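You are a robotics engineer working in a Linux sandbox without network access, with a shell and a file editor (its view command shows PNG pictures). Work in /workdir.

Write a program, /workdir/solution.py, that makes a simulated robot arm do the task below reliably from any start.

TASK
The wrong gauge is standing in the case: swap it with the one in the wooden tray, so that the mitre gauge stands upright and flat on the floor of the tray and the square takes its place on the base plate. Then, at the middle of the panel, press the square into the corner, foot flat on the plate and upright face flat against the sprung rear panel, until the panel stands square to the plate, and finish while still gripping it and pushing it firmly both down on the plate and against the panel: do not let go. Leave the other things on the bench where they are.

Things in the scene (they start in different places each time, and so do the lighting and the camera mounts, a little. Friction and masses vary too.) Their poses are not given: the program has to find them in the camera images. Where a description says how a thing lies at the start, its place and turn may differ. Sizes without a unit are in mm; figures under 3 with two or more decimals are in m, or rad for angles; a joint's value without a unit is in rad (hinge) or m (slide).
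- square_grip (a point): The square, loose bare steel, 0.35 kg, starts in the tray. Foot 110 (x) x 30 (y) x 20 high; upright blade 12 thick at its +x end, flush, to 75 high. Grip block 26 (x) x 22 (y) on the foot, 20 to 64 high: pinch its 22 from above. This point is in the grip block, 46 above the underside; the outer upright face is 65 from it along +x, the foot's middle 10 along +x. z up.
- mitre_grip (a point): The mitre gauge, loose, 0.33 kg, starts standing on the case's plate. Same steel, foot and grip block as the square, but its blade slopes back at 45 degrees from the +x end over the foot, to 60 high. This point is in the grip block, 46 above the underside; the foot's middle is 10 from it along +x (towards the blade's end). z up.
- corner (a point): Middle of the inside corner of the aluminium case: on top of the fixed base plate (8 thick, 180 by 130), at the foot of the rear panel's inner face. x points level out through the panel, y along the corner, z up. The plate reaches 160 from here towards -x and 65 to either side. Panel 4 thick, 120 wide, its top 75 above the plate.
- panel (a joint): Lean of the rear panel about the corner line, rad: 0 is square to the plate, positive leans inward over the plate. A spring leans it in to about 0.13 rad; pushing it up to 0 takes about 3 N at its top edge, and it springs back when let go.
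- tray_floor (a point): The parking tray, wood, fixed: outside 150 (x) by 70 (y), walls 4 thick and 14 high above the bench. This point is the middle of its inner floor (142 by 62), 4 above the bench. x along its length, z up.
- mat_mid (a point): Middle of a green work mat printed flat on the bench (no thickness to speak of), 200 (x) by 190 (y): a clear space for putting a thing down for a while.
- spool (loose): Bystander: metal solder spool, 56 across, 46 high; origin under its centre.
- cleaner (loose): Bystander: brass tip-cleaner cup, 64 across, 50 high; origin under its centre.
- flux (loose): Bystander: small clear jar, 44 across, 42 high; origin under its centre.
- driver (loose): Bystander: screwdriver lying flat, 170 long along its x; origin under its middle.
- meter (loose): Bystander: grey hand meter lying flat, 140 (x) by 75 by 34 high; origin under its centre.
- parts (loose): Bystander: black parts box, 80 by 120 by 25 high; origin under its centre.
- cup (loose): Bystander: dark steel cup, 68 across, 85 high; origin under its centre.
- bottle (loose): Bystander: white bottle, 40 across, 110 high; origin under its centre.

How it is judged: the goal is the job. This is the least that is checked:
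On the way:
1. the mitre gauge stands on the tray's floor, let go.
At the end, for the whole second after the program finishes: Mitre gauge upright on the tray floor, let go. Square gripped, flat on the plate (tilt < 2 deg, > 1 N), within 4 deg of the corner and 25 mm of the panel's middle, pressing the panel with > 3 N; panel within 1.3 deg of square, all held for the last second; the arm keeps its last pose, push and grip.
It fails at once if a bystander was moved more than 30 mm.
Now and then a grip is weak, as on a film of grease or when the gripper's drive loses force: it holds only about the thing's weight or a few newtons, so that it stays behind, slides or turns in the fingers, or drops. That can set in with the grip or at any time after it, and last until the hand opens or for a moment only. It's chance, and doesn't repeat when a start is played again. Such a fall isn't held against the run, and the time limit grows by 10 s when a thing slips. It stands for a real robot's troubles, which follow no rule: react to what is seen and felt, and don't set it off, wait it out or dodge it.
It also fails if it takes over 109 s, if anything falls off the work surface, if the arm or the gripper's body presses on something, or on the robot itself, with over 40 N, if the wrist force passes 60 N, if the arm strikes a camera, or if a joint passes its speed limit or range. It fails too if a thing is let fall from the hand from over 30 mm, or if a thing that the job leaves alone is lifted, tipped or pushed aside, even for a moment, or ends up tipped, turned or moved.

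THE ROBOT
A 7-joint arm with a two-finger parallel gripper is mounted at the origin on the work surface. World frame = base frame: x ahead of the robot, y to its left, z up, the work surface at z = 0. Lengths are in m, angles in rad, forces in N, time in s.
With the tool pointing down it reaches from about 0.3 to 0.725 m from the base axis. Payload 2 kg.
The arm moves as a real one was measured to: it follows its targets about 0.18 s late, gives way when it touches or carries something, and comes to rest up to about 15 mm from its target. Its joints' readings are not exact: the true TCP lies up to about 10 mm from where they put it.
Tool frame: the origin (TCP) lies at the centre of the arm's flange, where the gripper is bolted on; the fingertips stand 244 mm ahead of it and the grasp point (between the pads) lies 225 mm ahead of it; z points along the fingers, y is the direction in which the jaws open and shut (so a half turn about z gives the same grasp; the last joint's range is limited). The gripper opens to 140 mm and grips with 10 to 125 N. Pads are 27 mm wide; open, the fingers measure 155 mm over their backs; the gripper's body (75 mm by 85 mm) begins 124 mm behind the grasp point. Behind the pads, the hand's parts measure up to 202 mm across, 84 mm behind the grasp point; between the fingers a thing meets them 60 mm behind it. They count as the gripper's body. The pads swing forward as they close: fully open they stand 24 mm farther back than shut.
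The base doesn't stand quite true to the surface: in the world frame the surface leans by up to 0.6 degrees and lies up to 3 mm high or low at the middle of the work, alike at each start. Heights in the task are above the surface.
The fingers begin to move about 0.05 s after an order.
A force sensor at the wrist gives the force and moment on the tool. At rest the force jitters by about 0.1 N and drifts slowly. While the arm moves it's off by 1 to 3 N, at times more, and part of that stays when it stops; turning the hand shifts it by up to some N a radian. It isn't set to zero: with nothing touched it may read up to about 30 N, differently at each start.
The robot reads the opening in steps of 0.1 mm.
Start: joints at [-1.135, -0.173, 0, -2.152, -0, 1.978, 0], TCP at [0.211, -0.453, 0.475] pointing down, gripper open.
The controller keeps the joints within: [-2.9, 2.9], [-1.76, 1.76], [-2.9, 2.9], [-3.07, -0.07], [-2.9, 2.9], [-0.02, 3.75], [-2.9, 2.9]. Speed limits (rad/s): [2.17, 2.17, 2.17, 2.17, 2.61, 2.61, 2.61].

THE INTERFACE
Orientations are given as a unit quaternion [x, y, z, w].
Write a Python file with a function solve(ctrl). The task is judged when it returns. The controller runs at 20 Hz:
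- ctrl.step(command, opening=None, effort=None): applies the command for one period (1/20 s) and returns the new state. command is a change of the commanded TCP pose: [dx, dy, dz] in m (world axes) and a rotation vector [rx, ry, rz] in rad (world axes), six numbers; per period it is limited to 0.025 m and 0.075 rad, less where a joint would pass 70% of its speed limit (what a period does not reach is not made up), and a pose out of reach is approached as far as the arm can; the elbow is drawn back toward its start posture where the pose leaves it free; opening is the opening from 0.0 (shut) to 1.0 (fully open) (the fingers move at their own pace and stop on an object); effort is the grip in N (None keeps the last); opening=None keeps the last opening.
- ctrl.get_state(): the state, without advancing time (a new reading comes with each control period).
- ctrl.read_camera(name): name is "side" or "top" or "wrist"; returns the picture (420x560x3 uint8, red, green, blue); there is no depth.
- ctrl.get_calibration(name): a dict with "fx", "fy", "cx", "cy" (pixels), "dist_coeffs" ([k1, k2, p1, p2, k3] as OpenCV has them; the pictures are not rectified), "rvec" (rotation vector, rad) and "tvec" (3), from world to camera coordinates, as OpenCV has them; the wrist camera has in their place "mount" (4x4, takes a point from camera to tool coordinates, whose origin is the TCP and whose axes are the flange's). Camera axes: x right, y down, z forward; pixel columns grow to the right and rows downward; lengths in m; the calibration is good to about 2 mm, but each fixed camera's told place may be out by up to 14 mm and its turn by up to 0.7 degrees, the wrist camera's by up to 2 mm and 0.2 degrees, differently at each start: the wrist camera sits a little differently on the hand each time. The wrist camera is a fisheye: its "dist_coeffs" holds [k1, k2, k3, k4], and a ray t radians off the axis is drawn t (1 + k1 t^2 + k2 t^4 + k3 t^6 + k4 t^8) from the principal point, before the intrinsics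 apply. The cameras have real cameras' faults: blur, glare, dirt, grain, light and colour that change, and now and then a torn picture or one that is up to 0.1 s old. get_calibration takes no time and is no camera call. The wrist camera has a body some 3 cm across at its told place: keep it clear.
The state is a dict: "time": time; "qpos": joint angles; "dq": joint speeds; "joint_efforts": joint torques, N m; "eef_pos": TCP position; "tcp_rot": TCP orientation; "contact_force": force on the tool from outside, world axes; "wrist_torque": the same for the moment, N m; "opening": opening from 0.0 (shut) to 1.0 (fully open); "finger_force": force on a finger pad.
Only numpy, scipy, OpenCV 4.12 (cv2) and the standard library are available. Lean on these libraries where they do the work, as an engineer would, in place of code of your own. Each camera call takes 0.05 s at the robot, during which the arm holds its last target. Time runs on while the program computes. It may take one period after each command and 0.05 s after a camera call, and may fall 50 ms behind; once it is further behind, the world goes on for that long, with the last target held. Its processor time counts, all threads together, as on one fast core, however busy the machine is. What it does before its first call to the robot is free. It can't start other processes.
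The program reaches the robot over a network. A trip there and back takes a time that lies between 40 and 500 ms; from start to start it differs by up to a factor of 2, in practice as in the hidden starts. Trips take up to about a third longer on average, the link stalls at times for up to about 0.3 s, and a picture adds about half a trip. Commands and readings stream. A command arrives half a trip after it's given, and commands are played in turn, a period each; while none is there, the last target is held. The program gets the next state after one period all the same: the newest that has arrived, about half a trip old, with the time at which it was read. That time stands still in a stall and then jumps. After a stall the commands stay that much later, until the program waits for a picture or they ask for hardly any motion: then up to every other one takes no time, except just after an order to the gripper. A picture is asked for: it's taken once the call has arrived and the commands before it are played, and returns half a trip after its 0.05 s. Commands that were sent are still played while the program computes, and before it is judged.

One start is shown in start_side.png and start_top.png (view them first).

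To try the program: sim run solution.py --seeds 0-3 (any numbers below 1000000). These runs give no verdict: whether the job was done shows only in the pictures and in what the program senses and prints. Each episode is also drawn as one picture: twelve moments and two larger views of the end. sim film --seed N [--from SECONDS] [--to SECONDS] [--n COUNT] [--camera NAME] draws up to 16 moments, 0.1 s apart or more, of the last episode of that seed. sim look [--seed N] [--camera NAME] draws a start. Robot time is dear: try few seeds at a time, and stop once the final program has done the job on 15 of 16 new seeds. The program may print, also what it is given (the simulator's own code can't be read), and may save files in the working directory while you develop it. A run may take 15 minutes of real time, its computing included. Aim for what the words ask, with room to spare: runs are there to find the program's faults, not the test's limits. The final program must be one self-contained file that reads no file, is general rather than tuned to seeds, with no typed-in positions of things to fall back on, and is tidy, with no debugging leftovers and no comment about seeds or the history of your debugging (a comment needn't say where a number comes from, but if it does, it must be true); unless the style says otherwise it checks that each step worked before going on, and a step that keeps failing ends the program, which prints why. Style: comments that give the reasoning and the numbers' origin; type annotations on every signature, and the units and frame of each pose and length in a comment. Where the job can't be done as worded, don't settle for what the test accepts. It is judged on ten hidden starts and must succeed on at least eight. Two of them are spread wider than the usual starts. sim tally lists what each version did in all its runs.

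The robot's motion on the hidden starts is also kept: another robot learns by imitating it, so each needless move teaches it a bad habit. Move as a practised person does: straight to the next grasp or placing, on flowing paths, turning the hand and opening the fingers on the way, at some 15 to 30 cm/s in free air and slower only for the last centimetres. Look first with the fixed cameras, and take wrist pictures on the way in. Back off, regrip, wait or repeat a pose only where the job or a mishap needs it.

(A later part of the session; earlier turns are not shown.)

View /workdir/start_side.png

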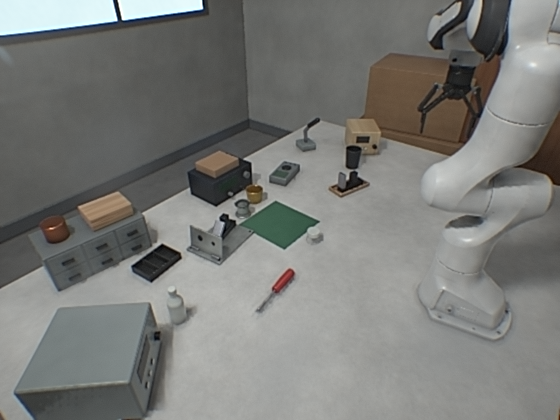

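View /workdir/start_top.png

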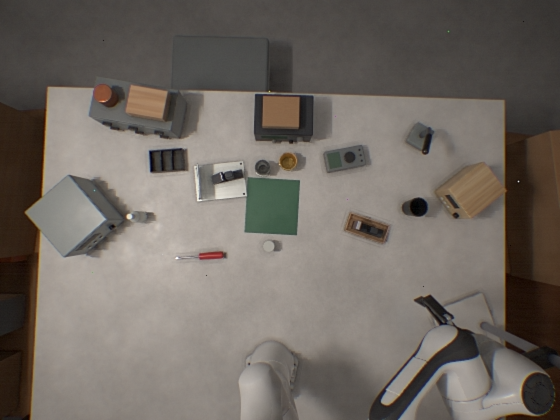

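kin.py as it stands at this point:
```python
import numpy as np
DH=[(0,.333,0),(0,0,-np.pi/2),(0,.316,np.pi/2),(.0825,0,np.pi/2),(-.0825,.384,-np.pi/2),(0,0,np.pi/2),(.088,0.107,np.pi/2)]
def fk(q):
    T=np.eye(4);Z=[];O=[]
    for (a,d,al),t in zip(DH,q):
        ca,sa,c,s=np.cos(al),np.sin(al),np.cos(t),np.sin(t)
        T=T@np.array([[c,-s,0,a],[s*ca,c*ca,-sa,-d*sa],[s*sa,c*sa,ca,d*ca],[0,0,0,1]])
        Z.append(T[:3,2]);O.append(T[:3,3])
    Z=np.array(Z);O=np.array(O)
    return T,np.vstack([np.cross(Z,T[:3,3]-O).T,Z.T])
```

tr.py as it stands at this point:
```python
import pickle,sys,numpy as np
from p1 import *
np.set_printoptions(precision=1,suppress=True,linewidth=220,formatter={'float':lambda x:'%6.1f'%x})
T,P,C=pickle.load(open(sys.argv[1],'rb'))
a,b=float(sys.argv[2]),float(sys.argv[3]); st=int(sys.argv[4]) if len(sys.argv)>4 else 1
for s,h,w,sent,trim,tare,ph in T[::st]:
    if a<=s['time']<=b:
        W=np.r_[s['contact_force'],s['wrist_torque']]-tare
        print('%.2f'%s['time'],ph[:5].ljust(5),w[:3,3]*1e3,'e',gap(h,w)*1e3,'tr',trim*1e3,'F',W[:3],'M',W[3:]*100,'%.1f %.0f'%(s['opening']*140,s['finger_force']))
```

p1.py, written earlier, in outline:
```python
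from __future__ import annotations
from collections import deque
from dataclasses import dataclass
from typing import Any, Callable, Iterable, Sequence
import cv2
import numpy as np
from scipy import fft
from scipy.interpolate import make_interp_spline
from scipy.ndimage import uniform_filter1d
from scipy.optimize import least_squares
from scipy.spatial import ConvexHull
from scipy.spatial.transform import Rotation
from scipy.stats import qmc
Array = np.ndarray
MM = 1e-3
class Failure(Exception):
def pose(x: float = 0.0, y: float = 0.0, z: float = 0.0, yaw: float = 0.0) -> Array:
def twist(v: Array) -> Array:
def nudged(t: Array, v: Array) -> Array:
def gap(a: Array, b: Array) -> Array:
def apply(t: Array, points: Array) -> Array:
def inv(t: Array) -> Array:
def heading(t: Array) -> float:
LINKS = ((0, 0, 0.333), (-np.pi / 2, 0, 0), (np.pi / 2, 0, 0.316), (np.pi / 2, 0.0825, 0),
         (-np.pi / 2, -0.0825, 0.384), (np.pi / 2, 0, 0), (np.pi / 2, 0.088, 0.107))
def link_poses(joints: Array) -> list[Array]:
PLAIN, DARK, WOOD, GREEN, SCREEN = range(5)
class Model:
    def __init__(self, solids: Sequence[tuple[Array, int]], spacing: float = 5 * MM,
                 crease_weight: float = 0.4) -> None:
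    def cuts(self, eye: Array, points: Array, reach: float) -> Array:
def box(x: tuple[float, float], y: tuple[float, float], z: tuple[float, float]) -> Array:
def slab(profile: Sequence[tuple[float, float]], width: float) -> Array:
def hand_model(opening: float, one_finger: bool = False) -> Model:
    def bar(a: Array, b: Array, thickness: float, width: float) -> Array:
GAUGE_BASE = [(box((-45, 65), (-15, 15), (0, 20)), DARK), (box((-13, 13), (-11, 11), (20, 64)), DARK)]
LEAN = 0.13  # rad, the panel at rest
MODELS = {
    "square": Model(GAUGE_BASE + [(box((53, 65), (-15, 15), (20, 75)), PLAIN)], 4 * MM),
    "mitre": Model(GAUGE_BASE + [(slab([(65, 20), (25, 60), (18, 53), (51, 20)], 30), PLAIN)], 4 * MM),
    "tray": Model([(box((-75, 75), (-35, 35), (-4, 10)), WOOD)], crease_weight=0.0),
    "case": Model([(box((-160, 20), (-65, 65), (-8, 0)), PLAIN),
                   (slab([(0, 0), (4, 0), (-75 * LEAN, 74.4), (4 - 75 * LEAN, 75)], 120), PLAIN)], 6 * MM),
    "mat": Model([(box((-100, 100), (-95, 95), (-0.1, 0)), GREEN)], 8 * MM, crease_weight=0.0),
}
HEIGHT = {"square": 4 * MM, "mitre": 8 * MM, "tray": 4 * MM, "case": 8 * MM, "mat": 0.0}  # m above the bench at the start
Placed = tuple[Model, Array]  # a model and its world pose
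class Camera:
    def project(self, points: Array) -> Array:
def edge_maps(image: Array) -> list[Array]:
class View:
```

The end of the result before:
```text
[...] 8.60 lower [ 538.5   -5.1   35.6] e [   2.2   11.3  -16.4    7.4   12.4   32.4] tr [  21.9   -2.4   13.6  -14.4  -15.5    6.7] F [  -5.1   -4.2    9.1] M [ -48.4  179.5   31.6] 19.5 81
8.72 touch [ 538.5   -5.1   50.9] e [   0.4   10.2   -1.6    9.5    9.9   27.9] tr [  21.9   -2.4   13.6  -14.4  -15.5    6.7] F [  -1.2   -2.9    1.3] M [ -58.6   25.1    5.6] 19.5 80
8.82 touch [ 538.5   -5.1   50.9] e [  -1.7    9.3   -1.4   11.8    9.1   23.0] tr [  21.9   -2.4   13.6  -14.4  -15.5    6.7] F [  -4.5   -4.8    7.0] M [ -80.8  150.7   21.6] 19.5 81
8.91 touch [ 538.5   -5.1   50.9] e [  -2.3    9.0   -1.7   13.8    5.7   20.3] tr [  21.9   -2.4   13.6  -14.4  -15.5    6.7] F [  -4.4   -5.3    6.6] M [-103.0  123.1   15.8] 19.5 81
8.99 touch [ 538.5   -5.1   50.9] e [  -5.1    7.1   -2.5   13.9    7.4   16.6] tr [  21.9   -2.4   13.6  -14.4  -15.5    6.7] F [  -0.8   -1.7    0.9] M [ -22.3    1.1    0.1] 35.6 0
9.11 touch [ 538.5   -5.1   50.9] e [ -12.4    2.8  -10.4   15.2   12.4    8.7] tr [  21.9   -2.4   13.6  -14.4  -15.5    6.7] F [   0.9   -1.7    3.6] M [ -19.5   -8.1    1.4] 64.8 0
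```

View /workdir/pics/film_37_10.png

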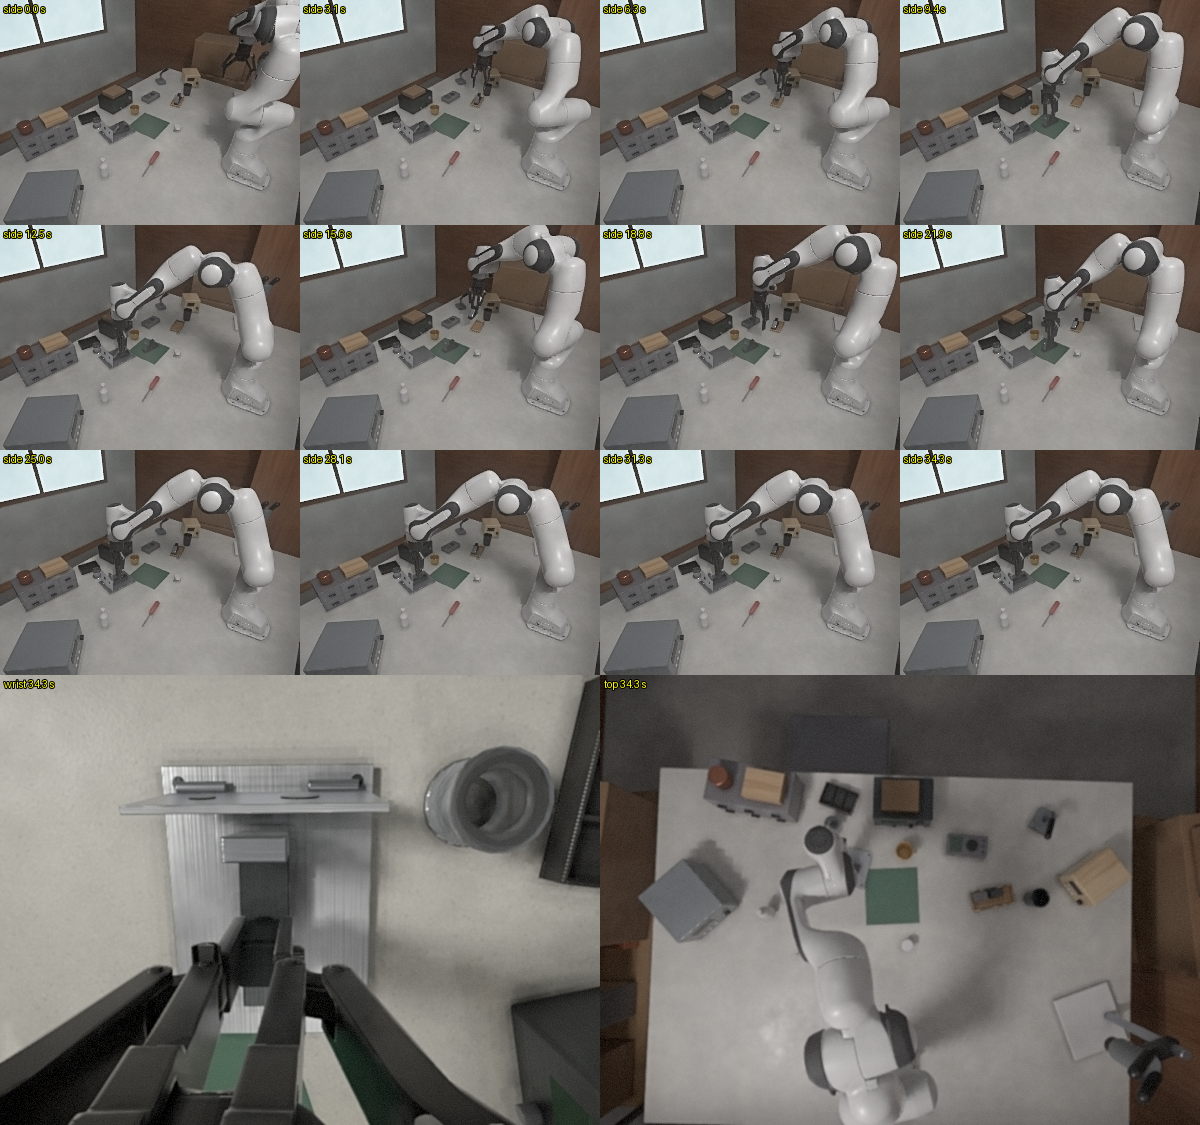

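```bash
cd /workdir; python - <<'E'
import pickle,numpy as np
from kin import *
from scipy.spatial.transform import Rotation as Rot
np.set_printoptions(precision=3,suppress=True,linewidth=200)
cal,ims,log=pickle.load(open('data/ex1.pkl','rb'))
Kq=np.array([40,30,50,25,35,25,10.]);Kx=np.array([400,400,400,15,15,15.])
for P,Q,op,s in log[0:330:7]:
    T,J=fk(s['qpos']); e=np.r_[P-s['eef_pos'],(Rot.from_quat(Q)*Rot.from_quat(s['tcp_rot']).inv()).as_rotvec()]
    print('%.2f'%s['time'],s['qpos'],s['dq'],s['joint_efforts'],(J.T@(Kx*e)+Kq*(np.linalg.pinv(J)@e)).round(2))
E
python tr.py data/r10.pkl 23 33 4
```

```text
0.65 [-1.135 -0.174  0.    -2.151  0.     1.978 -0.   ] [ 0.002  0.     0.    -0.002  0.    -0.001 -0.   ] [  0.03  -25.414  -0.134  23.623   0.66    2.489   0.129] [ 0.11  0.01  0.12 -0.    0.02  0.    0.02]
1.00 [-1.135 -0.174  0.001 -2.151 -0.     1.978  0.   ] [-0.    -0.001  0.016  0.     0.001  0.001 -0.003] [  0.747 -25.338   0.57   23.613   0.815   2.491   0.299] [ 6.15  0.39  7.06 -0.11  1.01  0.06  0.92]
1.33 [-1.121 -0.174  0.027 -2.151  0.     1.978  0.04 ] [ 0.107 -0.     0.14  -0.002  0.    -0.001  0.286] [  1.271 -24.631   0.701  23.745   1.326   2.636   0.561] [14.58  1.58 16.8   0.22  2.71  0.3   2.5 ]
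1.68 [-1.067 -0.166  0.089 -2.147  0.     1.979  0.179] [0.186 0.075 0.193 0.06  0.001 0.014 0.468] [  0.377 -24.232  -0.514  24.862   1.67    3.06    0.552] [18.48  3.9  21.28  2.97  3.71  1.08  3.34]
2.01 [-0.999 -0.119  0.151 -2.101 -0.     1.983  0.348] [0.237 0.215 0.195 0.216 0.    0.004 0.568] [  0.569 -25.604  -0.35   24.734   1.51    3.025   0.554] [21.46  6.35 24.26  5.86  3.56  1.53  3.9 ]
2.40 [-0.896 -0.009  0.214 -1.987  0.     1.983  0.571] [ 0.274  0.334  0.119  0.361 -0.002 -0.001  0.547] [  0.194 -29.053  -0.092  24.729   0.16    2.538   0.53 ] [17.56  7.52 18.42  7.34  1.02  1.22  3.36]
2.75 [-0.796  0.116  0.238 -1.846 -0.015  1.973  0.747] [ 0.286  0.364  0.022  0.434 -0.09  -0.086  0.452] [  0.013 -33.37    0.859  24.84   -0.245   2.154   0.522] [13.3   7.01 11.96  7.11 -0.7   0.28  2.6 ]
3.09 [-0.714  0.225  0.239 -1.709 -0.04   1.939  0.867] [ 0.19   0.276  0.002  0.365 -0.054 -0.103  0.27 ] [  0.112 -37.093   0.899  24.845  -0.208   2.167   0.504] [ 6.1   4.25  4.33  4.74 -0.96 -0.2   1.45]
3.44 [-0.661  0.293  0.225 -1.618 -0.049  1.912  0.922] [ 0.1    0.088 -0.083  0.122 -0.    -0.041  0.041] [ -0.24  -39.637   0.773  24.906  -0.122   2.167   0.513] [-0.25  1.04 -1.01  1.93 -1.07 -0.4   0.55]
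3.79 [-0.637  0.301  0.196 -1.602 -0.049  1.905  0.924] [ 0.063  0.001 -0.072  0.014 -0.001 -0.008  0.   ] [  0.723 -39.541   1.311  24.886   0.373   2.178   0.453] [ 0.15  0.76 -0.39  1.23 -0.64 -0.35  0.39]
4.51 [-0.597  0.301  0.153 -1.6   -0.049  1.904  0.924] [ 0.022 -0.001 -0.022  0.001 -0.002  0.002 -0.   ] [  0.516 -39.962   0.779  24.967   0.915   2.195   0.36 ] [-0.1   0.87 -0.27  1.    0.   -0.32  0.27]
4.85 [-0.593  0.302  0.147 -1.6   -0.049  1.904  0.924] [ 0.032  0.017 -0.038  0.001  0.001  0.001 -0.001] [  0.629 -38.935   0.722  23.825   1.025   2.426   0.331] [-0.11 10.03 -0.62 -7.24 -0.02  0.53  0.28]
5.20 [-0.578  0.335  0.131 -1.614 -0.049  1.94   0.924] [ 0.043  0.147 -0.054 -0.156 -0.     0.287 -0.002] [  0.582 -39.993   0.75   21.83    1.084   3.086   0.331] [ -0.15  15.69  -0.82 -13.49  -0.     1.64   0.28]
5.55 [-0.564  0.385  0.113 -1.677 -0.049  2.047  0.924] [ 0.033  0.109 -0.04  -0.134 -0.001  0.23  -0.   ] [  0.569 -43.802   0.893  23.119   1.047   3.107   0.326] [-0.15  4.98 -0.42 -4.96  0.07  0.98  0.27]
5.90 [-0.553  0.401  0.1   -1.7   -0.049  2.087  0.924] [ 0.03  -0.002 -0.033 -0.001 -0.001  0.01   0.   ] [  0.583 -43.005   0.732  22.054   1.25    3.054   0.306] [-0.19 -0.1  -0.15 -0.97  0.27  0.61  0.24]
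6.26 [-0.543  0.401  0.089 -1.701 -0.049  2.088  0.924] [ 0.027  0.001 -0.029 -0.001 -0.     0.001 -0.001] [  0.548 -43.087   0.562  22.05    1.462   3.033   0.292] [-0.29 -0.12 -0.09 -0.98  0.47  0.56  0.21]
6.97 [-0.528  0.401  0.074 -1.701 -0.048  2.089  0.924] [ 0.004  0.001 -0.004  0.001  0.001 -0.     0.002] [  0.524 -43.211   0.359  22.098   1.69    3.038   0.229] [ 0.85 -0.65  1.07 -1.3   0.83  0.54  0.28]
7.32 [-0.523  0.401  0.072 -1.701 -0.046  2.089  0.924] [ 0.057 -0.003 -0.001 -0.015  0.021  0.004  0.019] [  1.653 -44.466   1.237  21.461   1.714   3.015   0.565] [11.56 -4.88 10.13 -4.51  1.55  0.41  1.25]
7.63 [-0.477  0.37   0.072 -1.742 -0.042  2.097  0.973] [ 0.221 -0.198  0.004 -0.231  0.005  0.028  0.263] [  1.191 -44.364   2.093  21.696   1.698   3.014   0.567] [ 23.83 -10.48  20.86  -7.63   2.46   0.2    2.45]
8.02 [-0.38   0.269  0.098 -1.853 -0.041  2.105  1.118] [ 0.292 -0.294  0.126 -0.307 -0.     0.009  0.492] [  0.649 -40.563   1.535  21.501   1.682   2.981   0.614] [ 29.2  -10.87  26.82  -6.89   3.06  -0.12   3.13]
8.36 [-0.268  0.177  0.151 -1.942 -0.039  2.105  1.308] [ 0.351 -0.227  0.181 -0.193  0.005  0.001  0.623] [  0.421 -37.227   1.254  21.57    1.667   2.596   0.598] [32.85 -9.76 31.44 -3.09  3.52 -0.39  3.68]
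8.70 [-0.139  0.125  0.214 -1.973 -0.038  2.098  1.532] [ 0.388 -0.079  0.189  0.001 -0.002 -0.063  0.68 ] [  0.282 -35.341   1.058  22.282   1.553   2.132   0.573] [33.2  -6.97 32.3   2.46  3.23 -0.67  3.89]
9.07 [ 0.008  0.114  0.272 -1.95  -0.038  2.067  1.775] [ 0.398  0.011  0.126  0.186 -0.003 -0.149  0.63 ] [  0.132 -32.704   1.05   24.798   0.731   2.204   0.568] [27.42 -2.55 26.38  8.84  1.7  -0.23  3.46]
9.38 [ 0.131  0.152  0.297 -1.855 -0.039  2.013  1.952] [ 0.384  0.232  0.041  0.403 -0.017 -0.181  0.515] [  0.04  -32.974   1.424  24.397  -0.419   2.18    0.548] [22.94  2.17 20.76  9.74 -0.09 -0.14  2.99]
9.77 [ 0.265  0.258  0.3   -1.686 -0.063  1.943  2.117] [ 0.268  0.259  0.002  0.406 -0.063 -0.17   0.315] [  0.295 -37.526   1.59   24.716  -0.295   2.202   0.509] [ 9.71  2.3   7.24  6.13 -0.94 -0.37  1.52]
10.11 [ 0.338  0.322  0.28  -1.583 -0.072  1.9    2.181] [ 0.145  0.099 -0.102  0.162 -0.    -0.067  0.059] [  0.085 -39.865   1.719  24.711  -0.172   2.207   0.501] [ 0.62  1.03 -0.43  2.19 -1.13 -0.41  0.57]
10.47 [ 0.372  0.334  0.243 -1.561 -0.072  1.891  2.184] [ 0.074 -0.001 -0.09   0.011 -0.    -0.009  0.001] [  1.462 -40.365   2.53   24.93    0.516   2.228   0.416] [ 0.79  0.46  0.15  1.37 -0.55 -0.33  0.36]
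10.81 [ 0.398  0.334  0.214 -1.559 -0.072  1.891  2.184] [ 0.073 -0.    -0.08   0.004  0.     0.001 -0.002] [  1.225 -40.69    2.035  24.972   0.972   2.232   0.343] [ 0.6   0.4   0.26  1.28 -0.08 -0.33  0.28]
11.53 [ 0.427  0.334  0.181 -1.557 -0.072  1.891  2.184] [ 0.027  0.002 -0.035 -0.     0.    -0.001 -0.001] [  1.35  -40.558   1.703  24.558   1.447   2.3     0.253] [ 0.43  5.61  0.14 -3.49  0.38  0.16  0.2 ]
11.91 [ 0.443  0.351  0.163 -1.557 -0.072  1.897  2.184] [ 0.054  0.107 -0.062 -0.022  0.     0.112 -0.001] [  1.268 -40.277   1.593  21.852   1.651   3.166   0.218] [ 0.36 11.59 -0.06 -9.7   0.52  1.33  0.19]
12.26 [ 0.461  0.387  0.142 -1.595 -0.071  1.967  2.184] [ 0.046  0.084 -0.056 -0.131  0.006  0.208 -0.001] [  1.293 -43.136   1.678  22.815   1.683   3.128   0.188] [ 0.28  5.16  0.28 -5.28  0.62  0.98  0.16]
12.58 [ 0.474  0.401  0.125 -1.622 -0.067  2.008  2.184] [ 0.038 -0.002 -0.045 -0.024  0.017  0.027  0.   ] [  1.304 -43.581   1.543  22.716   1.673   3.109   0.13 ] [ 0.28 -0.26  0.61 -0.96  0.69  0.64  0.09]
12.93 [ 0.487  0.401  0.111 -1.623 -0.062  2.01   2.184] [ 0.033  0.002 -0.038 -0.001  0.016  0.002  0.   ] [  1.267 -43.513   1.317  22.436   1.661   3.079   0.037] [ 0.23 -0.37  0.61 -0.9   0.67  0.58  0.01]
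13.63 [ 0.506  0.401  0.089 -1.623 -0.053  2.011  2.184] [ 0.009 -0.    -0.009  0.     0.002 -0.    -0.001] [  1.236 -43.731   1.029  22.522   1.652   3.08   -0.057] [ 0.18 -0.07  0.63 -1.17  0.66  0.61 -0.11]
14.00 [ 0.509  0.401  0.085 -1.624 -0.052  2.013  2.184] [ 0.021  0.    -0.024 -0.029  0.011  0.04   0.001] [  1.325 -42.363   1.006  21.651   1.647   3.071  -0.095] [ 0.24  6.19  0.48 -5.95  0.59  1.01 -0.11]
14.34 [ 0.516  0.411  0.076 -1.651 -0.05   2.051  2.184] [ 0.023  0.074 -0.026 -0.1    0.004  0.168  0.   ] [  1.268 -42.276   0.904  21.815   1.638   3.115  -0.108] [ 0.19  9.37  0.36 -7.79  0.52  1.12 -0.12]
14.70 [ 0.523  0.442  0.067 -1.681 -0.049  2.11   2.184] [ 0.019  0.073 -0.024 -0.054  0.005  0.126 -0.   ] [  1.314 -44.177   0.948  22.145   1.631   3.108  -0.128] [ 0.19  2.4   0.61 -2.63  0.56  0.76 -0.15]
15.04 [ 0.529  0.451  0.061 -1.688 -0.046  2.127  2.184] [ 0.016  0.    -0.016 -0.001  0.007  0.006  0.001] [  1.296 -44.077   0.844  21.782   1.612   3.073  -0.159] [ 0.19 -0.03  0.73 -0.97  0.57  0.6  -0.18]
15.40 [ 0.534  0.451  0.055 -1.688 -0.044  2.127  2.184] [ 0.012  0.    -0.015 -0.     0.007 -0.001 -0.001] [  1.296 -44.135   0.766  21.802   1.613   3.069  -0.205] [ 0.16 -0.04  0.72 -0.98  0.56  0.58 -0.22]
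16.05 [ 0.541  0.451  0.048 -1.688 -0.04   2.127  2.184] [ 0.002  0.001 -0.003 -0.001 -0.     0.001 -0.001] [  1.28  -44.164   0.657  21.827   1.612   3.069  -0.229] [-0.2   0.09  0.45 -0.6   0.54  0.58 -0.29]
16.43 [ 0.541  0.451  0.045 -1.688 -0.039  2.127  2.184] [ 0.003  0.001 -0.011  0.001  0.003  0.    -0.001] [  1.41  -44.028   0.718  22.177   1.62    3.065  -0.301] [ 0.17  0.07  0.8  -0.59  0.54  0.59 -0.33]
17.11 [ 0.546  0.451  0.04  -1.688 -0.037  2.128  2.184] [ 0.002 -0.001 -0.003 -0.001  0.001  0.    -0.001] [  1.279 -44.043   0.563  22.195   1.61    3.067  -0.329] [-0.22  0.22  0.49 -0.22  0.52  0.58 -0.38]
17.49 [ 0.546  0.451  0.038 -1.688 -0.037  2.128  2.184] [ 0.002  0.002 -0.006 -0.002  0.003  0.001  0.   ] [  1.404 -43.903   0.604  22.567   1.616   3.076  -0.393] [ 0.14  0.2   0.82 -0.21  0.53  0.59 -0.41]
18.22 [ 0.549  0.451  0.035 -1.688 -0.035  2.128  2.184] [ 0.001 -0.001 -0.002  0.    -0.001  0.001  0.001] [  1.294 -43.909   0.484  22.572   1.601   3.072  -0.405] [-0.21  0.36  0.54  0.16  0.51  0.59 -0.45]
18.56 [ 0.549  0.451  0.033 -1.688 -0.034  2.128  2.184] [ 0.002 -0.001 -0.004  0.001  0.002 -0.001  0.   ] [  1.359 -43.779   0.527  22.943   1.614   3.074  -0.455] [ 0.12  0.35  0.85  0.16  0.52  0.59 -0.48]
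19.27 [ 0.551  0.451  0.031 -1.688 -0.033  2.128  2.184] [-0.001  0.001  0.002  0.001 -0.001 -0.    -0.001] [  1.284 -43.78    0.435  22.949   1.619   3.086  -0.473] [ 0.11 -2.83  0.91  2.32  0.53  0.41 -0.51]
19.59 [ 0.551  0.451  0.03  -1.685 -0.033  2.128  2.184] [ 0.003 -0.016 -0.004  0.051  0.002 -0.002 -0.   ] [  1.294 -47.043   0.441  24.68    1.629   2.335  -0.472] [ 0.11 -8.13  0.99  5.79  0.57 -0.06 -0.52]
19.97 [ 0.553  0.427  0.029 -1.664 -0.032  2.097  2.184] [ 0.004 -0.041 -0.003  0.007  0.004 -0.041 -0.   ] [  1.282 -43.939   0.344  23.499   1.608   2.17   -0.495] [ 0.13 -1.11  0.89  0.9   0.57 -0.37 -0.55]
23.01 carry [ 637.6  162.9  113.8] e [  27.0   12.9  -37.8  -25.3    9.1  -46.2] tr [  10.0    3.6  -11.2   20.4    0.9    3.3] F [   0.2    0.9   -2.5] M [  -4.5    2.1   -2.2] 18.9 79
23.20 carry [ 637.7  162.9   75.2] e [  11.2  -19.7  -52.0  -36.8   -8.1  -34.2] tr [  16.1   -2.1  -11.8   11.6    1.4   -5.5] F [   0.7    1.4   -2.0] M [   7.8  -14.8   -2.1] 18.9 79
23.38 lower [ 637.7  162.9   62.7] e [   6.2  -18.7  -17.2  -36.1  -28.3  -20.2] tr [  19.8  -10.7  -13.7    2.8   -6.6  -14.3] F [  -1.7   -0.6   -1.6] M [ -23.3   -2.1    3.6] 18.9 79
23.57 lower [ 637.7  162.9   57.7] e [   2.3  -13.7   -5.2  -35.6  -31.0   -9.0] tr [  21.2  -17.4  -13.7   -6.0  -15.4  -19.6] F [   4.3    5.0   -7.8] M [ 185.0 -140.4   -2.2] 19.0 85
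23.81 lower [ 637.7  162.9   52.7] e [   2.1  -13.3  -10.2  -32.9  -30.2   -7.0] tr [  22.2  -23.3  -13.7  -14.8  -24.2  -23.2] F [   2.5    8.0   -7.5] M [ 286.3  -77.9    0.3] 19.0 85
24.00 lower [ 637.7  162.9   47.7] e [   1.0  -12.2  -15.2  -29.5  -26.9   -2.2] tr [  22.8  -25.0  -13.7  -23.6  -33.0  -25.1] F [   1.6    9.4   -5.9] M [ 341.0  -42.4   -1.1] 19.0 85
24.20 lower [ 637.7  162.9   42.7] e [  -2.6   -8.8  -20.1  -25.4  -17.8    3.9] tr [  22.4  -25.0  -13.7  -32.4  -41.5  -24.4] F [   1.5    9.4   -5.9] M [ 357.2  -54.2   -0.3] 19.0 85
24.40 lower [ 637.7  162.9   37.7] e [  -3.8   -7.6  -25.0  -21.6  -13.6    7.2] tr [  20.8  -25.0  -13.7  -41.2  -47.9  -21.6] F [  -1.2    8.3    0.4] M [ 338.0   52.8   12.7] 19.0 86
24.60 lower [ 637.7  162.9   32.7] e [  -3.5   -7.7  -29.8  -16.5  -10.4    8.4] tr [  19.2  -25.0  -13.7  -49.2  -53.2  -18.1] F [  -2.1    7.7    3.3] M [ 332.2   77.0   18.5] 19.0 86
24.80 slide [ 638.1  165.2   31.4] e [  -2.5   -5.6  -30.9  -12.7   -2.7    8.8] tr [  18.8  -25.0  -13.7  -55.5  -55.8  -14.3] F [  -2.5    7.3    5.8] M [ 320.2   85.5   21.9] 19.0 86
25.01 slide [ 638.8  168.4   31.4] e [  -1.3   -2.7  -30.8   -7.9    6.2    8.4] tr [  18.8  -25.0  -13.7  -60.1  -54.9  -10.5] F [  -2.9    6.5    6.6] M [ 311.7   77.7   17.8] 19.0 86
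25.18 slide [ 639.4  171.5   31.4] e [  -0.5    0.2  -30.8    0.1   10.9    7.4] tr [  18.8  -25.0  -13.7  -61.5  -50.8   -7.1] F [  -2.7    5.4    5.0] M [ 289.3   76.7   11.8] 19.0 86
25.40 slide [ 640.1  174.6   31.4] e [   0.2    3.3  -30.8    9.7   13.8    6.6] tr [  18.8  -25.0  -13.7  -59.0  -45.3   -3.9] F [  -2.8    4.0    5.4] M [ 240.1   76.5   -2.2] 19.0 86
25.58 slide [ 640.8  177.8   31.3] e [   0.8    6.5  -30.8   14.5   15.2    5.1] tr [  18.8  -25.0  -13.7  -53.3  -38.8   -1.4] F [  -1.4    3.8    2.7] M [ 223.9   20.7   -7.2] 19.0 86
25.80 slide [ 641.4  180.9   31.3] e [   1.5    9.6  -30.8   16.4   15.7    3.9] tr [  18.8  -25.0  -13.7  -46.3  -32.0    0.4] F [   0.3    2.9    1.5] M [ 207.2  -48.1   -1.1] 19.0 86
26.00 slide [ 642.1  184.0   31.3] e [   2.1   12.7  -30.8   16.6   15.7    3.8] tr [  18.8  -25.0  -13.7  -39.0  -25.1    2.1] F [   0.8    2.6    2.0] M [ 176.6  -56.4   -3.2] 19.0 86
26.16 slide [ 642.7  187.2   31.3] e [   2.7   15.8  -30.8   16.6   15.8    3.8] tr [  18.8  -25.0  -13.7  -31.7  -18.1    3.8] F [   0.3    2.1    2.0] M [ 160.4  -35.7   -3.0] 19.0 86
26.27 slide [ 643.4  190.3   31.3] e [   3.3   18.9  -30.8   16.6   15.7    3.8] tr [  18.8  -25.0  -13.7  -28.1  -14.7    4.6] F [  -0.3    1.7    2.0] M [ 149.2  -19.6   -2.5] 19.0 86
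26.59 slide [ 644.0  193.4   31.3] e [   3.6   22.1  -30.9   19.1    8.4    4.3] tr [  18.8  -25.0  -13.7  -19.9  -10.1    6.4] F [  -0.5    1.0    2.3] M [ 134.2   -5.9   -2.3] 19.0 86
26.77 slide [ 644.7  196.6   31.3] e [   4.0   25.3  -31.0   20.6    4.0    4.6] tr [  18.8  -25.0  -13.7  -11.2   -7.8    8.4] F [  -0.5    0.4    2.6] M [ 118.4   -2.6    4.1] 19.0 86
27.01 slide [ 645.3  199.7   31.2] e [   4.3   28.6  -31.0   22.7   -2.1    5.1] tr [  18.8  -25.0  -13.7   -2.4   -7.7   10.5] F [  -1.2   -0.5    2.3] M [  77.6    6.0    4.1] 19.0 86
27.19 slide [ 646.0  202.8   31.2] e [   4.7   31.7  -31.1   23.7   -5.9    5.7] tr [  18.8  -25.0  -13.7    6.4   -9.7   12.9] F [  -0.9   -1.5    2.8] M [  45.2   13.3    7.5] 19.0 86
27.38 slide [ 646.6  206.0   31.2] e [   5.1   34.7  -31.2   23.8   -8.3    4.1] tr [  18.8  -25.0  -13.7   15.2  -13.1   15.1] F [  -1.0   -3.1    2.8] M [ -10.0   10.7    8.9] 19.0 86
27.59 slide [ 647.3  209.1   31.2] e [   5.4   37.8  -31.2   21.7   -9.5    1.5] tr [  18.8  -25.0  -13.7   24.0  -17.1   16.0] F [  -1.1   -4.3    3.0] M [ -49.8   18.1    6.1] 19.0 86
27.78 slide [ 647.9  212.2   31.2] e [   6.0   40.9  -31.2   19.2  -10.2    0.4] tr [  18.8  -25.0  -13.7   32.7  -21.5   16.4] F [  -0.7   -4.8    3.0] M [ -82.3   11.9    2.6] 19.0 86
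27.93 slide [ 648.6  215.4   31.2] e [   6.6   44.0  -31.2   17.2  -10.9   -0.0] tr [  18.8  -25.0  -13.7   40.5  -26.2   16.4] F [  -0.2   -5.3    2.6] M [-105.0    2.3    0.2] 19.0 86
28.19 slide [ 649.2  218.5   31.1] e [   7.3   47.0  -31.2   13.7  -11.9   -0.4] tr [  18.8  -25.0  -13.7   42.0  -27.5   16.3] F [  -0.3   -6.3    2.6] M [-145.6  -12.0    0.2] 19.0 86
28.38 slide [ 649.9  221.6   31.1] e [   7.9   50.1  -31.3   12.0  -12.2   -0.5] tr [  18.8  -25.0  -13.7   47.4  -32.9   16.2] F [  -0.3   -6.7    2.7] M [-164.4   -0.8   -0.1] 19.0 86
28.59 slide [ 650.5  224.8   31.1] e [   8.5   53.2  -31.3   10.4  -12.5   -0.5] tr [  18.8  -25.0  -13.7   52.3  -38.3   15.9] F [  -0.7   -7.6    3.2] M [-202.3   16.6    0.0] 19.0 86
28.78 slide [ 651.2  227.9   31.1] e [   9.1   56.3  -31.3   10.1  -12.4   -0.5] tr [  18.8  -25.0  -13.7   56.8  -43.8   15.7] F [  -1.1   -8.2    3.4] M [-225.7   30.7    2.3] 19.0 86
29.00 slide [ 651.8  231.0   31.1] e [   9.7   59.3  -31.3    9.7  -12.3   -0.6] tr [  18.8  -25.0  -13.7   61.2  -49.2   15.5] F [  -1.9   -9.3    4.2] M [-268.1   60.4    3.6] 19.0 86
29.15 press [ 652.3  233.4   30.6] e [  10.2   61.6  -31.9    9.5  -12.2   -0.6] tr [  18.8  -25.0  -13.7   65.4  -54.6   15.2] F [  -2.5  -10.3    4.7] M [-294.7   81.6    4.3] 19.0 87
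29.38 press [ 652.3  233.4   28.6] e [  10.1   61.5  -33.9    9.1  -12.0   -0.7] tr [  18.8  -25.0  -13.7   68.4  -58.6   15.0] F [  -3.4  -11.4    5.5] M [-334.2  114.2    6.3] 19.0 87
29.56 press [ 652.3  233.4   26.6] e [   9.3   60.8  -35.9    7.3   -9.6   -0.6] tr [  18.8  -25.0  -13.7   72.1  -63.5   14.7] F [  -3.0  -10.9    4.8] M [-327.7  102.7    6.5] 19.0 87
29.80 press [ 652.3  233.4   24.6] e [   7.8   59.5  -37.8    4.1   -5.1   -0.2] tr [  18.8  -25.0  -13.7   74.1  -66.0   14.6] F [  -4.2  -12.0    6.0] M [-368.8  138.9    3.0] 19.0 87
29.95 press [ 652.3  233.4   22.6] e [   7.8   59.5  -39.8    3.6   -5.1   -0.3] tr [  18.8  -25.0  -13.7   75.8  -68.3   14.5] F [  -5.6  -12.1    8.9] M [-382.9  181.6    3.0] 19.0 87
30.20 press [ 652.3  233.4   21.6] e [   7.7   59.5  -40.7    1.6   -5.3   -0.5] tr [  18.8  -25.0  -13.7   76.8  -70.6   14.3] F [  -7.2  -12.9   12.6] M [-404.6  242.4    3.1] 19.0 87
30.41 press [ 652.3  233.4   21.6] e [   7.8   59.5  -40.6    0.1   -4.2   -0.7] tr [  18.8  -25.0  -13.7   77.1  -72.7   14.0] F [  -7.5  -12.9   13.4] M [-412.4  256.7    2.5] 19.0 88
30.60 press [ 652.3  233.4   21.6] e [   7.9   59.4  -40.6   -1.3   -2.2   -0.8] tr [  18.8  -25.0  -13.7   76.9  -74.2   13.7] F [  -7.5  -12.8   14.5] M [-417.7  265.0    2.4] 19.0 88
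30.81 press [ 652.3  233.4   21.6] e [   8.0   59.4  -40.6   -2.3    0.0   -1.0] tr [  18.8  -25.0  -13.7   76.0  -74.6   13.3] F [  -7.6  -12.8   14.1] M [-418.6  260.4    2.0] 19.0 88
30.99 press [ 652.3  233.4   21.6] e [   8.1   59.4  -40.6   -2.9    1.8   -1.1] tr [  18.8  -25.0  -13.7   74.8  -74.1   12.8] F [  -7.6  -12.4   14.1] M [-418.3  261.5    2.8] 19.0 88
31.18 hold  [ 652.3  233.4   21.6] e [   8.2   59.4  -40.5   -3.4    3.2   -1.1] tr [  18.8  -25.0  -13.7   73.8  -73.2   12.5] F [  -7.6  -12.2   14.1] M [-416.2  261.3    2.6] 19.0 88
31.38 hold  [ 652.3  233.4   21.6] e [   8.2   59.4  -40.6   -3.6    3.9   -1.1] tr [  18.8  -25.0  -13.7   73.8  -73.2   12.5] F [  -7.5  -12.2   14.0] M [-414.5  260.8    1.3] 19.0 88
31.58 hold  [ 652.3  233.4   21.6] e [   8.2   59.3  -40.6   -3.6    3.9   -1.1] tr [  18.8  -25.0  -13.7   73.8  -73.2   12.5] F [  -7.7  -12.1   14.1] M [-414.0  260.0    1.7] 19.0 88
31.78 hold  [ 652.3  233.4   21.6] e [   8.2   59.3  -40.6   -3.6    4.0   -1.2] tr [  18.8  -25.0  -13.7   73.8  -73.2   12.5] F [  -7.5  -12.2   14.2] M [-413.0  260.3    1.8] 19.0 88
31.97 hold  [ 652.3  233.4   21.6] e [   8.2   59.4  -40.5   -3.6    3.9   -1.1] tr [  18.8  -25.0  -13.7   73.8  -73.2   12.5] F [  -7.3  -12.2   14.0] M [-413.5  259.4    2.3] 19.0 88
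```

```bash
cd /workdir; cat > dyn.py <<'E'
import numpy as np, cv2
from p1 import link_poses, gap, inv
from scipy.spatial.transform import Rotation as Rot
MASS=[4.97,.647,3.229,3.588,1.226,1.667,.7355,1.1]
COM=[(.0039,.002,-.0476),(-.003,-.0287,.0035),(.0275,.039,-.0665),(-.053,.104,.0275),(-.012,.041,-.038),(.06,-.014,-.0105),(.0105,-.004,.0616-.107),(0,0,.06)]
INE=[(.7,.7,.009),(.008,.028,.026),(.037,.036,.011),(.026,.0196,.028),(.0355,.029,.0086),(.002,.004,.005),(.0125,.01,.0048),(.004,.004,.002)]
Q0=np.array([-1.135,-0.173,0,-2.152,0,1.978,0])
def jac(q):
    L=np.array(link_poses(q)); Z=L[:,:3,2];O=L[:,:3,3]
    return L,np.vstack([np.cross(Z,L[-1,:3,3]-O).T,Z.T])
def mass(q):
    L=np.array(link_poses(q)); Z=L[:,:3,2];O=L[:,:3,3]; M=np.zeros((7,7))
    for i in range(8):
        k=min(i,6); c=L[k,:3,:3]@COM[i]+L[k,:3,3]; m=(np.arange(7)<=k)[:,None]
        Jv=(np.cross(Z,c-O)*m).T; Jw=L[k,:3,:3].T@(Z*m).T
        M+=MASS[i]*Jv.T@Jv+Jw.T@np.diag(INE[i])@Jw
    return M
def ik(q,T,k):
    L,J=jac(q); Ji=np.linalg.pinv(J)
    q=q+Ji@gap(L[-1],T)+k*(np.eye(7)-Ji@J)@(Q0-q)
    for _ in range(2):
        L,J=jac(q); q=q+np.linalg.pinv(J)@gap(L[-1],T)
    return q
E
cat > id0.py <<'E'
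import pickle; from dyn import *
np.set_printoptions(precision=3,suppress=True,linewidth=200)
cal,ims,log=pickle.load(open('data/ex1.pkl','rb'))
def T4(P,Q): T=np.eye(4);T[:3,:3]=Rot.from_quat(Q).as_matrix();T[:3,3]=P;return T
for mode in (.02,.03,.05):
    q=Q0.copy();out=[]
    for P,Q,op,s in log:
        q=ik(q,T4(P,Q),mode); out.append((q[2],s['qpos'][2]))
    print(mode,np.array(out)[::20].T)
E
python id0.py
```

```text
0.02 [[0.001 0.171 0.312 0.274 0.237 0.202 0.213 0.435 0.589 0.521 0.47  0.427 0.396 0.36  0.341 0.327 0.328 0.333]
 [0.    0.079 0.235 0.208 0.142 0.097 0.072 0.151 0.296 0.255 0.173 0.118 0.083 0.06  0.045 0.035 0.03  0.027]]
0.03 [[0.001 0.17  0.303 0.253 0.215 0.181 0.196 0.435 0.585 0.495 0.445 0.405 0.379 0.343 0.327 0.317 0.321 0.332]
 [0.    0.079 0.235 0.208 0.142 0.097 0.072 0.151 0.296 0.255 0.173 0.118 0.083 0.06  0.045 0.035 0.03  0.027]]
0.05 [[0.001 0.17  0.288 0.225 0.194 0.163 0.186 0.451 0.577 0.463 0.423 0.388 0.368 0.331 0.319 0.311 0.32  0.335]
 [0.    0.079 0.235 0.208 0.142 0.097 0.072 0.151 0.296 0.255 0.173 0.118 0.083 0.06  0.045 0.035 0.03  0.027]]
```

```bash
cd /workdir; sed -i 's/@(Q0-q)$/@((Q0-q)*np.array([0,0,1,0,0,0,0.]))/' dyn.py; sed -i 's/(.02,.03,.05)/(.04,.05,.06,.1)/' id0.py; python id0.py
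```

```text
0.04 [[0.001 0.149 0.227 0.155 0.099 0.065 0.067 0.212 0.283 0.194 0.125 0.082 0.054 0.036 0.024 0.016 0.011 0.007]
 [0.    0.079 0.235 0.208 0.142 0.097 0.072 0.151 0.296 0.255 0.173 0.118 0.083 0.06  0.045 0.035 0.03  0.027]]
0.05 [[0.001 0.144 0.207 0.128 0.073 0.044 0.049 0.19  0.249 0.155 0.089 0.053 0.031 0.019 0.011 0.006 0.004 0.002]
 [0.    0.079 0.235 0.208 0.142 0.097 0.072 0.151 0.296 0.255 0.173 0.118 0.083 0.06  0.045 0.035 0.03  0.027]]
0.06 [[0.001 0.14  0.189 0.106 0.054 0.029 0.038 0.175 0.223 0.125 0.065 0.034 0.018 0.01  0.005 0.002 0.001 0.001]
 [0.    0.079 0.235 0.208 0.142 0.097 0.072 0.151 0.296 0.255 0.173 0.118 0.083 0.06  0.045 0.035 0.03  0.027]]
0.1 [[ 0.001  0.123  0.134  0.05   0.017  0.006  0.023  0.142  0.154  0.058  0.019  0.007  0.002  0.001  0.    -0.001 -0.    -0.   ]
 [ 0.     0.079  0.235  0.208  0.142  0.097  0.072  0.151  0.296  0.255  0.173  0.118  0.083  0.06   0.045  0.035  0.03   0.027]]
```

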